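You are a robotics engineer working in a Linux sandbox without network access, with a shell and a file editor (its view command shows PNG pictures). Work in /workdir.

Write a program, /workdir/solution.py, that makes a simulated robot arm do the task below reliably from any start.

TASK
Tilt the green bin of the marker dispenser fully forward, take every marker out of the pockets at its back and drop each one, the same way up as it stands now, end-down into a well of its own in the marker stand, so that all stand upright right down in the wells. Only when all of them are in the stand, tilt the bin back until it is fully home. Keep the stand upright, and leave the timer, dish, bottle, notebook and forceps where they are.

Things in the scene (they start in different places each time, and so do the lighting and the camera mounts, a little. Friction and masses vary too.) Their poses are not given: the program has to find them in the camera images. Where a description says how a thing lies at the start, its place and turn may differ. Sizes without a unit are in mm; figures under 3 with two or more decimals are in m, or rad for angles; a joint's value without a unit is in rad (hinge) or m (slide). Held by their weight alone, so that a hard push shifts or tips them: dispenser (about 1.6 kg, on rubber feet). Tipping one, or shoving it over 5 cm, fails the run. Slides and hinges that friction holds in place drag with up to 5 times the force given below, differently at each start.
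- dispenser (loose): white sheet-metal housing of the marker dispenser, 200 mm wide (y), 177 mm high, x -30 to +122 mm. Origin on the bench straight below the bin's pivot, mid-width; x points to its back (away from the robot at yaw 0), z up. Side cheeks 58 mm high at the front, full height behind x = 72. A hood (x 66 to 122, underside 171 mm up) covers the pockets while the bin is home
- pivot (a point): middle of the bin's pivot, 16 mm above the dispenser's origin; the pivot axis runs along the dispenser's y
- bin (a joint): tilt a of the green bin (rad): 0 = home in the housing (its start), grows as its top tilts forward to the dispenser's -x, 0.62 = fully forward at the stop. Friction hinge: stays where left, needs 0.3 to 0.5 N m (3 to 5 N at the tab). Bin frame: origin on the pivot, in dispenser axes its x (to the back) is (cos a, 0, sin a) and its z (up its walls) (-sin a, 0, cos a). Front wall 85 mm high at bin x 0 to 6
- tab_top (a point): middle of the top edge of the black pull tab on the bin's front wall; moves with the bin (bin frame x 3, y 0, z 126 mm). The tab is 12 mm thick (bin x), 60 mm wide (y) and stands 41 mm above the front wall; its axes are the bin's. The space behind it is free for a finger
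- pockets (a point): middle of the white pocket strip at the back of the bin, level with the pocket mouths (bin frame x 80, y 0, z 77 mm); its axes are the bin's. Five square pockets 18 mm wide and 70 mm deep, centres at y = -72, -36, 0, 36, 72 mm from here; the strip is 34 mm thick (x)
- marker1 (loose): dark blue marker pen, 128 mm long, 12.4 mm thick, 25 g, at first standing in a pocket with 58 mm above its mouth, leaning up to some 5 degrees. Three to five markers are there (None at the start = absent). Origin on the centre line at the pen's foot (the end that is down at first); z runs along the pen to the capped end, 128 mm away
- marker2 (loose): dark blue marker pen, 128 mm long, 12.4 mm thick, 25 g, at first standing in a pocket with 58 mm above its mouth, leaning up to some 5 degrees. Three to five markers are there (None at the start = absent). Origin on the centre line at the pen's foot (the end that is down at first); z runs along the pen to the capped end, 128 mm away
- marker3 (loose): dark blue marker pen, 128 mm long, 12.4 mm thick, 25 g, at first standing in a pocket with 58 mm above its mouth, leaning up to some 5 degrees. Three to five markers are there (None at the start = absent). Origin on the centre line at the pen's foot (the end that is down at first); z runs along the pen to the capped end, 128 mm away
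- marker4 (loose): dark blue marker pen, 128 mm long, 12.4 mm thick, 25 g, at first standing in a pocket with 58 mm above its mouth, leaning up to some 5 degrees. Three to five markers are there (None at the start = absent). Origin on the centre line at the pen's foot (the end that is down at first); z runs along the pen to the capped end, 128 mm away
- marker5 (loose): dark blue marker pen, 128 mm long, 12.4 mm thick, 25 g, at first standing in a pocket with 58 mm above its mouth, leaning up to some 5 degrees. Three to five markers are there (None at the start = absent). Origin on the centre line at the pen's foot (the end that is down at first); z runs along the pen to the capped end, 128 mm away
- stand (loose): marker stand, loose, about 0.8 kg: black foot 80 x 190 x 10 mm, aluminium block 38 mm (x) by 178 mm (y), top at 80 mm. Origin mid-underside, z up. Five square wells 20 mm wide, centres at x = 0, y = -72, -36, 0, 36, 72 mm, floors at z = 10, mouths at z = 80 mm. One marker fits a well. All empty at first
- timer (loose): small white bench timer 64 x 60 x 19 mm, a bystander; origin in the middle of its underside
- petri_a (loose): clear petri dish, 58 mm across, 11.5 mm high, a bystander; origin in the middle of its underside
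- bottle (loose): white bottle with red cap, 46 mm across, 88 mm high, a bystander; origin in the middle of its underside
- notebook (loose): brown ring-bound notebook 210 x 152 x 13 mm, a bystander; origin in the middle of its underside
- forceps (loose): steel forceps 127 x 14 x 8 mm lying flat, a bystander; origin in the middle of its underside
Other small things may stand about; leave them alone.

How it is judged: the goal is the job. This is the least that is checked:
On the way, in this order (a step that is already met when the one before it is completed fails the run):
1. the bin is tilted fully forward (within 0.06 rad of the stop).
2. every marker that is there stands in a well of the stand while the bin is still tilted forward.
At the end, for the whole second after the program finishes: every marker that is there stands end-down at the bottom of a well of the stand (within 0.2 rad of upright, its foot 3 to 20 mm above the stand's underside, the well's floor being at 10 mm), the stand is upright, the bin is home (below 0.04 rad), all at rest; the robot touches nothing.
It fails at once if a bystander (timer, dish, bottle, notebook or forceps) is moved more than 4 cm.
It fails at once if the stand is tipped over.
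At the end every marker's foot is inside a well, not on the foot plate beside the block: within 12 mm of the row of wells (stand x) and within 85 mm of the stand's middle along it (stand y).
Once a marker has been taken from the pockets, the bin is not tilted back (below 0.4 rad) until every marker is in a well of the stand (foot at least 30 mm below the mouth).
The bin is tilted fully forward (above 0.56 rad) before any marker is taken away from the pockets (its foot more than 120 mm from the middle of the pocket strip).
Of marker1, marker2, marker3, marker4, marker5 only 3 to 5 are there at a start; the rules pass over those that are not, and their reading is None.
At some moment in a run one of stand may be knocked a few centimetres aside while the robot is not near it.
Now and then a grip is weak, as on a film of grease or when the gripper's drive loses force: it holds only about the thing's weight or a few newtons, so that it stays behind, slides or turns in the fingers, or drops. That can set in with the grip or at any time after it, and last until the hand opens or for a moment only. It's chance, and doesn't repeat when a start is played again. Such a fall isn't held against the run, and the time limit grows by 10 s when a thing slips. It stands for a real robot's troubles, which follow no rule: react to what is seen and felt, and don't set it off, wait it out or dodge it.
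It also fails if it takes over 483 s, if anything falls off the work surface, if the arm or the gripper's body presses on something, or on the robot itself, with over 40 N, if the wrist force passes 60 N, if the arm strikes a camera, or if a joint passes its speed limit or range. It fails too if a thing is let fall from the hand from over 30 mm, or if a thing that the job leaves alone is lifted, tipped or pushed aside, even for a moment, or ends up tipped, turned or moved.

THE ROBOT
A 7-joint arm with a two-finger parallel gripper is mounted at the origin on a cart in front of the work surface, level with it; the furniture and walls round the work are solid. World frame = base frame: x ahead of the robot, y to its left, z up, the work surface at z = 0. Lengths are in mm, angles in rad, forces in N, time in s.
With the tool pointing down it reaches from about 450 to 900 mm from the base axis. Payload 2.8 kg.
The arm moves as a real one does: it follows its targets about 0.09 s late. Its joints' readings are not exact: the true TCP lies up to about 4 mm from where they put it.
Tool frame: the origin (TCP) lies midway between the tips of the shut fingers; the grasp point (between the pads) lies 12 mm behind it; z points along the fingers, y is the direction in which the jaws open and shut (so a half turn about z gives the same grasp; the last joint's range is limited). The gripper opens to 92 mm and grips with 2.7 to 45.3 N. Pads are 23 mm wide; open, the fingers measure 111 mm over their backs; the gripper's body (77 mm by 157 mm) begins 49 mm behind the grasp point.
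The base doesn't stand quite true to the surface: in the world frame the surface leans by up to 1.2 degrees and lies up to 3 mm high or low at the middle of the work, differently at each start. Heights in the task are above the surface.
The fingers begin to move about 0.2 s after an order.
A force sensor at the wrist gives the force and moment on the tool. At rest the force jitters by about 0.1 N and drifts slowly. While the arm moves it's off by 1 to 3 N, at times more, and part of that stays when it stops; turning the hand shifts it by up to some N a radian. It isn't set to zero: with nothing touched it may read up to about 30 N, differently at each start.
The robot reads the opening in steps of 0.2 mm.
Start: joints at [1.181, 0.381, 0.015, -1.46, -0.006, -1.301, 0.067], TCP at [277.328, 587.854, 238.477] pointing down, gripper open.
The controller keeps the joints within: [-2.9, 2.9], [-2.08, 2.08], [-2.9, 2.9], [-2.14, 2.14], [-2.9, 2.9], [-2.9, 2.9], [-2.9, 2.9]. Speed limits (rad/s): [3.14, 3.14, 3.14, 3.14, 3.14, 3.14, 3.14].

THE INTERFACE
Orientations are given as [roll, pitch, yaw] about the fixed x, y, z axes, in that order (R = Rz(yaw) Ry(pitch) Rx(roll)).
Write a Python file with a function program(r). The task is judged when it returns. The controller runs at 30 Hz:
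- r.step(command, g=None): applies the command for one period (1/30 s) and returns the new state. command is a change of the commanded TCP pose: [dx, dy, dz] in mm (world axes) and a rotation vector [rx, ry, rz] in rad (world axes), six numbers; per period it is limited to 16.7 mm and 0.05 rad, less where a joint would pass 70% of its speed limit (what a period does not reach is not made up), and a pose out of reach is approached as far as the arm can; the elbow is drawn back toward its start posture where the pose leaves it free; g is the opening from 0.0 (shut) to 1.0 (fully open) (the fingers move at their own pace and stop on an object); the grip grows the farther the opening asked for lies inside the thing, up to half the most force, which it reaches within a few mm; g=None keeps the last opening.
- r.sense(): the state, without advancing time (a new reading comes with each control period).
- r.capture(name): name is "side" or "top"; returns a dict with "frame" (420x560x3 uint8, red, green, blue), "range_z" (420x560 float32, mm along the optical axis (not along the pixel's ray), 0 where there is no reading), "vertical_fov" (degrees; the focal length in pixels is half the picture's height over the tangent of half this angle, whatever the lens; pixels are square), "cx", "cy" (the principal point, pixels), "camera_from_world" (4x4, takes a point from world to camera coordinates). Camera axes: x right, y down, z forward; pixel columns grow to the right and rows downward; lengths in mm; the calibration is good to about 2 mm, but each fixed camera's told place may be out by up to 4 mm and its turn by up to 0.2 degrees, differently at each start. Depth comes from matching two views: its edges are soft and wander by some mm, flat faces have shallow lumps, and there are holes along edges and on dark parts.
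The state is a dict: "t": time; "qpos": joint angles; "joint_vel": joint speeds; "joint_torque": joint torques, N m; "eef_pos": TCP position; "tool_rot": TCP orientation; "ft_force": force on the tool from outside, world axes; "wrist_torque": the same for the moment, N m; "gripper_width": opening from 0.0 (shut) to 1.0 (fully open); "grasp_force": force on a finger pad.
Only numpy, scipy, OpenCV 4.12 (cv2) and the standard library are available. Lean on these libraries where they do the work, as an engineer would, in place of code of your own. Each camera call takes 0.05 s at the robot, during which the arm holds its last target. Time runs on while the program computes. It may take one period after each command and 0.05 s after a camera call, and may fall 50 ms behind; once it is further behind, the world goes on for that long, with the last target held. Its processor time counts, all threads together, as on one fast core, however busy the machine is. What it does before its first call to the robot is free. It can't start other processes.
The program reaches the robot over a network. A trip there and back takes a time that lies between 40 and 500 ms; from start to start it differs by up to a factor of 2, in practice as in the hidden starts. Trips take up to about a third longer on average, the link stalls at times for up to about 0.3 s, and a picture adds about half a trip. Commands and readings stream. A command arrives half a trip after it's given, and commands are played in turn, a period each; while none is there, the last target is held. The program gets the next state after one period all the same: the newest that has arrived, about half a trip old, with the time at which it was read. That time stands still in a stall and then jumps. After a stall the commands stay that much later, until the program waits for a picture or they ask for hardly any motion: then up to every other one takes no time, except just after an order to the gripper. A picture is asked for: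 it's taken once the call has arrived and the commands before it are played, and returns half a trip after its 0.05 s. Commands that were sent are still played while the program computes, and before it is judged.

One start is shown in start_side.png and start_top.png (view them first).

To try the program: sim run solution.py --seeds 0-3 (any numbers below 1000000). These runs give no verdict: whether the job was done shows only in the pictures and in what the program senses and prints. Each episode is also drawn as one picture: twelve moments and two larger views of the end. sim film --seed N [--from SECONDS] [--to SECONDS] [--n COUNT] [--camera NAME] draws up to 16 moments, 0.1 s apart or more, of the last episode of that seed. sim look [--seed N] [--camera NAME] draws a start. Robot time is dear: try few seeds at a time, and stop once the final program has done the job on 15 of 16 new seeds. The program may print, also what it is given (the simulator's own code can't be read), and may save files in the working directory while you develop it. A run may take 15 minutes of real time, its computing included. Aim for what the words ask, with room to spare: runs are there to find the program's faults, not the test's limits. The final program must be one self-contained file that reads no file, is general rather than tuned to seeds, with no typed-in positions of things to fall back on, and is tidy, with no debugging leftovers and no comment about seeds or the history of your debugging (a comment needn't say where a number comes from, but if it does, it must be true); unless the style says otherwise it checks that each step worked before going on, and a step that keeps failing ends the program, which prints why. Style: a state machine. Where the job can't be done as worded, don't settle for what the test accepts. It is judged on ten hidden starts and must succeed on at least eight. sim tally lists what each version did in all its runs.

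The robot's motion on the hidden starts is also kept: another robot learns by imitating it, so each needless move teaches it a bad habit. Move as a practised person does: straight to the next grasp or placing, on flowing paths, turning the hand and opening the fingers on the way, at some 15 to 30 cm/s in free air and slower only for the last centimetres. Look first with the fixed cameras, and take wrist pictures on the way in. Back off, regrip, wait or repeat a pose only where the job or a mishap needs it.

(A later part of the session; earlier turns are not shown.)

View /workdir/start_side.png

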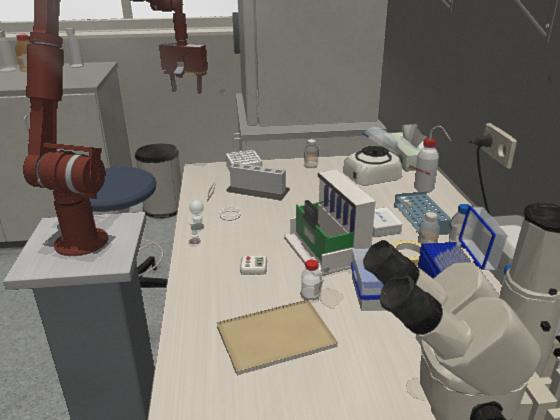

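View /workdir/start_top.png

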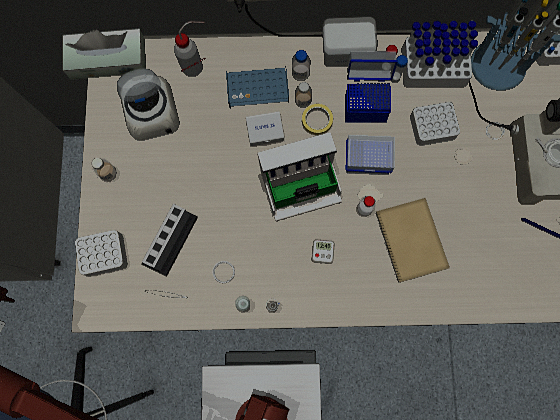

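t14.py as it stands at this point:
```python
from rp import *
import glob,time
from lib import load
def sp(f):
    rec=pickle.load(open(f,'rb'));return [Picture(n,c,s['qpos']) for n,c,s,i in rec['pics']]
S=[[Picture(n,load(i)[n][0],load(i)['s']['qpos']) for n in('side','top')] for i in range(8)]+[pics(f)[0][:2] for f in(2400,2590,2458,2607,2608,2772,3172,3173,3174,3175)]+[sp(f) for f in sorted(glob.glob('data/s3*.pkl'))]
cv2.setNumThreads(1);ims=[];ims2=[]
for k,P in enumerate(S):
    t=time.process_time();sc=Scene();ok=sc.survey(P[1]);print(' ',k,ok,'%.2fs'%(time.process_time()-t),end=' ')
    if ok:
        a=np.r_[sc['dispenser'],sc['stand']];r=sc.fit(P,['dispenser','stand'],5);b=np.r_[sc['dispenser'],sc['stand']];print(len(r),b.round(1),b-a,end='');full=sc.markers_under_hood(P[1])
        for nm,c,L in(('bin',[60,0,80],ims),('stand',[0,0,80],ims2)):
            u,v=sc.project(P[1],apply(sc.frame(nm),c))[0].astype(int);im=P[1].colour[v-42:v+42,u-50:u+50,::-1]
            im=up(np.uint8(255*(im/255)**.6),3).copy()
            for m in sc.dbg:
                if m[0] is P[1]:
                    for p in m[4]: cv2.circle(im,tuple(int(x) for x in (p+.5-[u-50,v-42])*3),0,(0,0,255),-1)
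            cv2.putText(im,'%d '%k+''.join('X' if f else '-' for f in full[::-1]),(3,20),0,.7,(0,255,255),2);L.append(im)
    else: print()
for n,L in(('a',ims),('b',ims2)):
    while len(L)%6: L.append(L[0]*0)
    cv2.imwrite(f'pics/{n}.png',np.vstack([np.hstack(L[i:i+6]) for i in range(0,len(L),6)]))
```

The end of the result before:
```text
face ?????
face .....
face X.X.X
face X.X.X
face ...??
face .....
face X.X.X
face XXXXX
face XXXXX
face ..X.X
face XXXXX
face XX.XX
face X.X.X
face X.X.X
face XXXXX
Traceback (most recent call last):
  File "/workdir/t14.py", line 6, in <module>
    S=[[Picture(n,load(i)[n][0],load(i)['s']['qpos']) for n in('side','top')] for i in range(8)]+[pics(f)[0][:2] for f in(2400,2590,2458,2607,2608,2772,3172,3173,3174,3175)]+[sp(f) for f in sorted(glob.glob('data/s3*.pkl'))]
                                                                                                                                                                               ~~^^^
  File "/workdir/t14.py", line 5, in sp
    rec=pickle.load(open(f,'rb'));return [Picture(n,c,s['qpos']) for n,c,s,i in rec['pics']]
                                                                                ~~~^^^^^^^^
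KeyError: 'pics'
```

```bash
cd /workdir && sed -i "s#data/s3\*.pkl#data/s3???.pkl#" t14.py; python3 t14.py
```

View /workdir/pics/a.png

View /workdir/pics/b.png

```text
   face 0.85   face 0.68  0 True 0.42s 2 [503.7 -51.1   5.9 503.  250.7   1.5] [ 1.16  0.8   0.01 -0.91  3.99 -0.01]   shade [ 58. -11.  -8.  -9.  57.]
   face 0.91   face 0.70  1 True 0.39s 2 [ 525.   122.     0.2  670.9 -143.5    1.8] [ 2.24  2.22 -0.01  3.65 -2.3   0.01]   shade [-7. -9. 62. -8. -8.]
   face 0.87   face 0.70  2 True 0.39s 2 [ 499.9 -147.2    6.   504.9  145.     1.6] [ 2.5   1.73 -0.01  0.72  4.16 -0.01]   shade [-5. 46. 45. -6. -9.]
   face 0.89   face 0.69  3 True 0.38s 2 [493.1 150.4   0.2 625.4 -64.5   2.4] [ 5.72  5.06 -0.    5.75  2.98  0.04]   shade [-8. 53. -8. -8. -7.]
   face 0.90   face 0.63  4 True 0.38s 2 [571.7  17.5   5.9 568.9 321.2   2.5] [3.63 0.56 0.   1.87 4.   0.  ]   shade [-8. -9. -7. -8. 42.]
   face 0.89   face 0.59  5 True 0.37s 2 [596.5 136.7   6.2 639.8 -78.7   1.5] [-0.42  3.65  0.02  2.17  3.09 -0.01]   shade [-4. -2. -3. -5. -3.]
   face 0.93   face 0.73  6 True 0.37s 2 [582.6 -91.7   6.2 642.9 181.4   2.6] [ 2.16  3.44 -0.02  4.07  3.93 -0.01]   shade [20. 54. 21. 54. 22.]
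   face 0.95   face 0.63  7 True 0.37s 2 [ 516.2  216.8    6.3  505.8 -108.2    2.8] [ 4.17  6.79 -0.01  0.57  1.55  0.01]   shade [-4. 36. -3. 35. -3.]
   face 0.87   face 0.72  8 True 0.38s 2 [493.9 -79.5   6.  581.9 207.7   3. ] [ 2.93 -3.86  0.01  3.68  2.57  0.01]   shade [-4. -6. -5. 50. 47.]
   face 0.84   face 0.62  9 True 0.42s 2 [577.  189.4   6.  639.1 -55.1   2.2] [-1.45  3.91  0.    0.23  1.39 -0.02]   shade [-6. -7. 41. -7. -6.]
   face 0.86   face 0.64  10 True 0.41s 2 [579.4 -73.9   6.1 517.1 173.6   2. ] [ 1.41  3.18 -0.02  1.99  2.43  0.01]   shade [ 9. 10. 89. 18. 93.]
   face 0.91   face 0.62  11 True 0.45s 2 [ 541.4   97.2    0.1  448.4 -138.9    2.9] [ 6.8   0.12  0.02  5.32  0.82 -0.  ]   shade [-10. -10.  -8.  -8.  -8.]
   face 0.94   face 0.62  12 True 0.43s 2 [ 484.6  189.9    0.1  504.5 -113.     0. ] [ 1.8   2.28 -0.02  1.48  1.28 -0.01]   shade [-6. -5. -5. -4. -4.]
   face 0.89   face 0.66  13 True 0.38s 2 [553.9 166.7   5.9 603.  -94.5   2.9] [ 0.16  4.97 -0.   -0.23 -0.96  0.03]   shade [21. 20. 23. 60. 63.]
   face 0.94   face 0.61  14 True 0.41s 2 [ 524.2  186.9    0.   494.8 -150.9    1.7] [ 1.39 -0.3   0.01  4.81  1.32  0.01]   shade [-6. 49. 48. -7. -5.]
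   face 0.89   face 0.66  15 True 0.38s 2 [564.2  -7.6   0.1 540.6 247.5   2.2] [2.76 1.46 0.01 2.33 3.54 0.02]   shade [28. 31. 55. 31. 64.]
   face 0.89   face 0.69  16 True 0.38s 2 [587.3 161.1   6.1 598.6 -93.3   0.3] [ 6.17  1.6  -0.03  3.47 -0.46 -0.02]   shade [-14. -14. -12. -16. -12.]
   face 0.89   face 0.57  17 True 0.37s 2 [ 547.  -166.2    5.8  451.2  181.     2.4] [ 4.19 -0.88  0.    2.29  3.01  0.  ]   shade [23. 24. 23. 25. 24.]
   face 0.87   face 0.70  18 True 0.37s 2 [512.6 -90.2   5.7 513.7 229.9   1.8] [ 1.12  1.43 -0.02  1.73  5.57  0.01]   shade [38. 59. 36. 35. 64.]
   face 0.90   face 0.73  19 True 0.36s 2 [532.4  11.9   6.2 633.9 332.2   0.4] [ 0.7   3.3  -0.04  2.42  4.91  0.01]   shade [18. 19. 75. 17. 18.]
   face 0.89   face 0.62  20 True 0.37s 2 [557.5 268.4   6.  508.3  27.7   1. ] [5.31 2.73 0.   2.87 2.55 0.02]   shade [31. -4. 33. -3. -3.]
   face 0.86   face 0.60  21 True 0.43s 2 [543.  207.5   0.2 494.9 -15.7   2.8] [ 0.74  4.94 -0.01  2.21  1.3  -0.01]   shade [-10.  44.  -8.  -7.  -4.]
   face 0.89   face 0.70  22 True 0.39s 2 [549.6  21.4   6.1 577.4 279.    1.7] [1.75 2.26 0.02 4.29 4.58 0.02]   shade [-12.  76. -11. -12. -11.]
   face 0.92   face 0.59  23 True 0.50s 2 [590.6 169.2   6.3 596.4 -38.6   1.5] [ 0.64 -2.84  0.03  4.35 -3.   -0.02]   shade [-5. -4. -6. -6. -6.]
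   face 0.93   face 0.62  24 True 0.41s 2 [ 586.2  228.4    6.2  658.1 -156.4    1.4] [ 5.97  8.69 -0.02  5.05  1.88  0.  ]   shade [-19. -17.  74. -18. -15.]
   face 0.94   face 0.72  25 True 0.41s 2 [ 527.2 -175.5    6.2  691.7  175.6    3.1] [-0.62  0.17 -0.02  1.66  3.64 -0.04]   shade [-6. -5. -5. -5. 43.]
   face 0.87   face 0.64  26 True 0.42s 2 [569.1 -97.6   6.  518.7 106.9   2.9] [ 8.25  3.83 -0.02  5.16  4.76 -0.03]   shade [-7. -6. -6. -5. -7.]
   face 0.88   face 0.55  27 True 0.39s 2 [516.  240.    0.4 476.9  12.4   1.7] [ 4.88  4.7  -0.02  4.24  1.99  0.02]   shade [-9. 55. -8. 53. -7.]
   face 0.91   face 0.64  28 True 0.40s 2 [ 476.3  207.9    0.1  594.5 -178.9    0.1] [ 9.96  5.87 -0.    9.38  0.42 -0.  ]   shade [-7. -9. -8. -8. -5.]
   face 0.88   face 0.75  29 True 0.37s 2 [506.9 -58.3   6.1 659.  245.7   1.5] [ 4.95 -1.1  -0.02  4.99  3.44  0.  ]   shade [-18. -18. -21. -18. -15.]
   face 0.89   face 0.73  30 True 0.38s 2 [569.1 -31.6   5.8 622.4 296.3   1.5] [ 5.46 -2.54  0.01  4.36  1.68 -0.01]   shade [-10. -13.  -8.  -8.  -9.]
   face 0.89   face 0.59  31 True 0.39s 2 [506.  188.9   0.3 487.  -97.1   1.8] [-2.64  4.02 -0.01 -0.78  0.17 -0.01]   shade [15. 16. 17. 56. 17.]
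   face 0.87   face 0.63  32 True 0.43s 2 [ 511.3  234.6    0.4  487.4 -107.     0.4] [ 7.72  2.79  0.    6.35  2.59 -0.01]   shade [-7. -7. 63. 61. -7.]
   face 0.85   face 0.64  33 True 0.37s 2 [ 546.5  197.4    0.5  490.6 -131.2    2.3] [ 5.37  3.38  0.01  4.79  0.48 -0.04]   shade [57. -6. 60.  0. 15.]
   face 0.88   face 0.65  34 True 0.35s 2 [ 507.6 -151.8    0.1  471.6  264.9    2.3] [3.26 0.01 0.   3.25 1.32 0.03]   shade [71. 63. 24. 27. 26.]
   face 0.92   face 0.72  35 True 0.37s 2 [579.6  36.5   6.1 582.9 281.6   1. ] [ 6.27  6.47 -0.03  3.92  4.78  0.01]   shade [-23. -20. -19.  76. -19.]
   face 0.89   face 0.67  36 True 0.39s 2 [555.3 216.9   6.1 612.3 -62.6   2.8] [ 6.16  4.28 -0.    7.09  0.08 -0.  ]   shade [-9. -4. -4. 29. 29.]
   face 0.87   face 0.68  37 True 0.41s 2 [595.9 -95.4   0.1 619.  152.    2.4] [ 2.62  3.73 -0.01  2.29  2.46 -0.01]   shade [ 58.  53. -10.  -7.  -7.]
   face 0.88   face 0.61  38 True 0.41s 2 [601.9 -66.1   0.4 559.  203.8   2.2] [-1.2   0.74 -0.02 -0.4   1.06  0.02]   shade [42. 39. -6. -8. -8.]
   face 0.90   face 0.72  39 True 0.38s 2 [589.3   7.    6.  619.3 246.2   1.4] [ 3.73  2.56 -0.01  2.84  3.71 -0.01]   shade [13. 15. 73. 13. 17.]
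   face 0.87   face 0.75  40 True 0.46s 2 [ 603.1 -103.2    6.1  639.3  251.5    1.6] [ 6.96 -2.57  0.01  5.61  3.3   0.01]   shade [28. 29. 71. 31. 73.]
   face 0.95   face 0.62  41 True 0.41s 2 [ 600.6  204.7    6.3  588.6 -109.5    3.1] [ 4.57  4.73 -0.    3.87 -2.95 -0.03]   shade [-11. -11. -11.  -8.  -9.]
```

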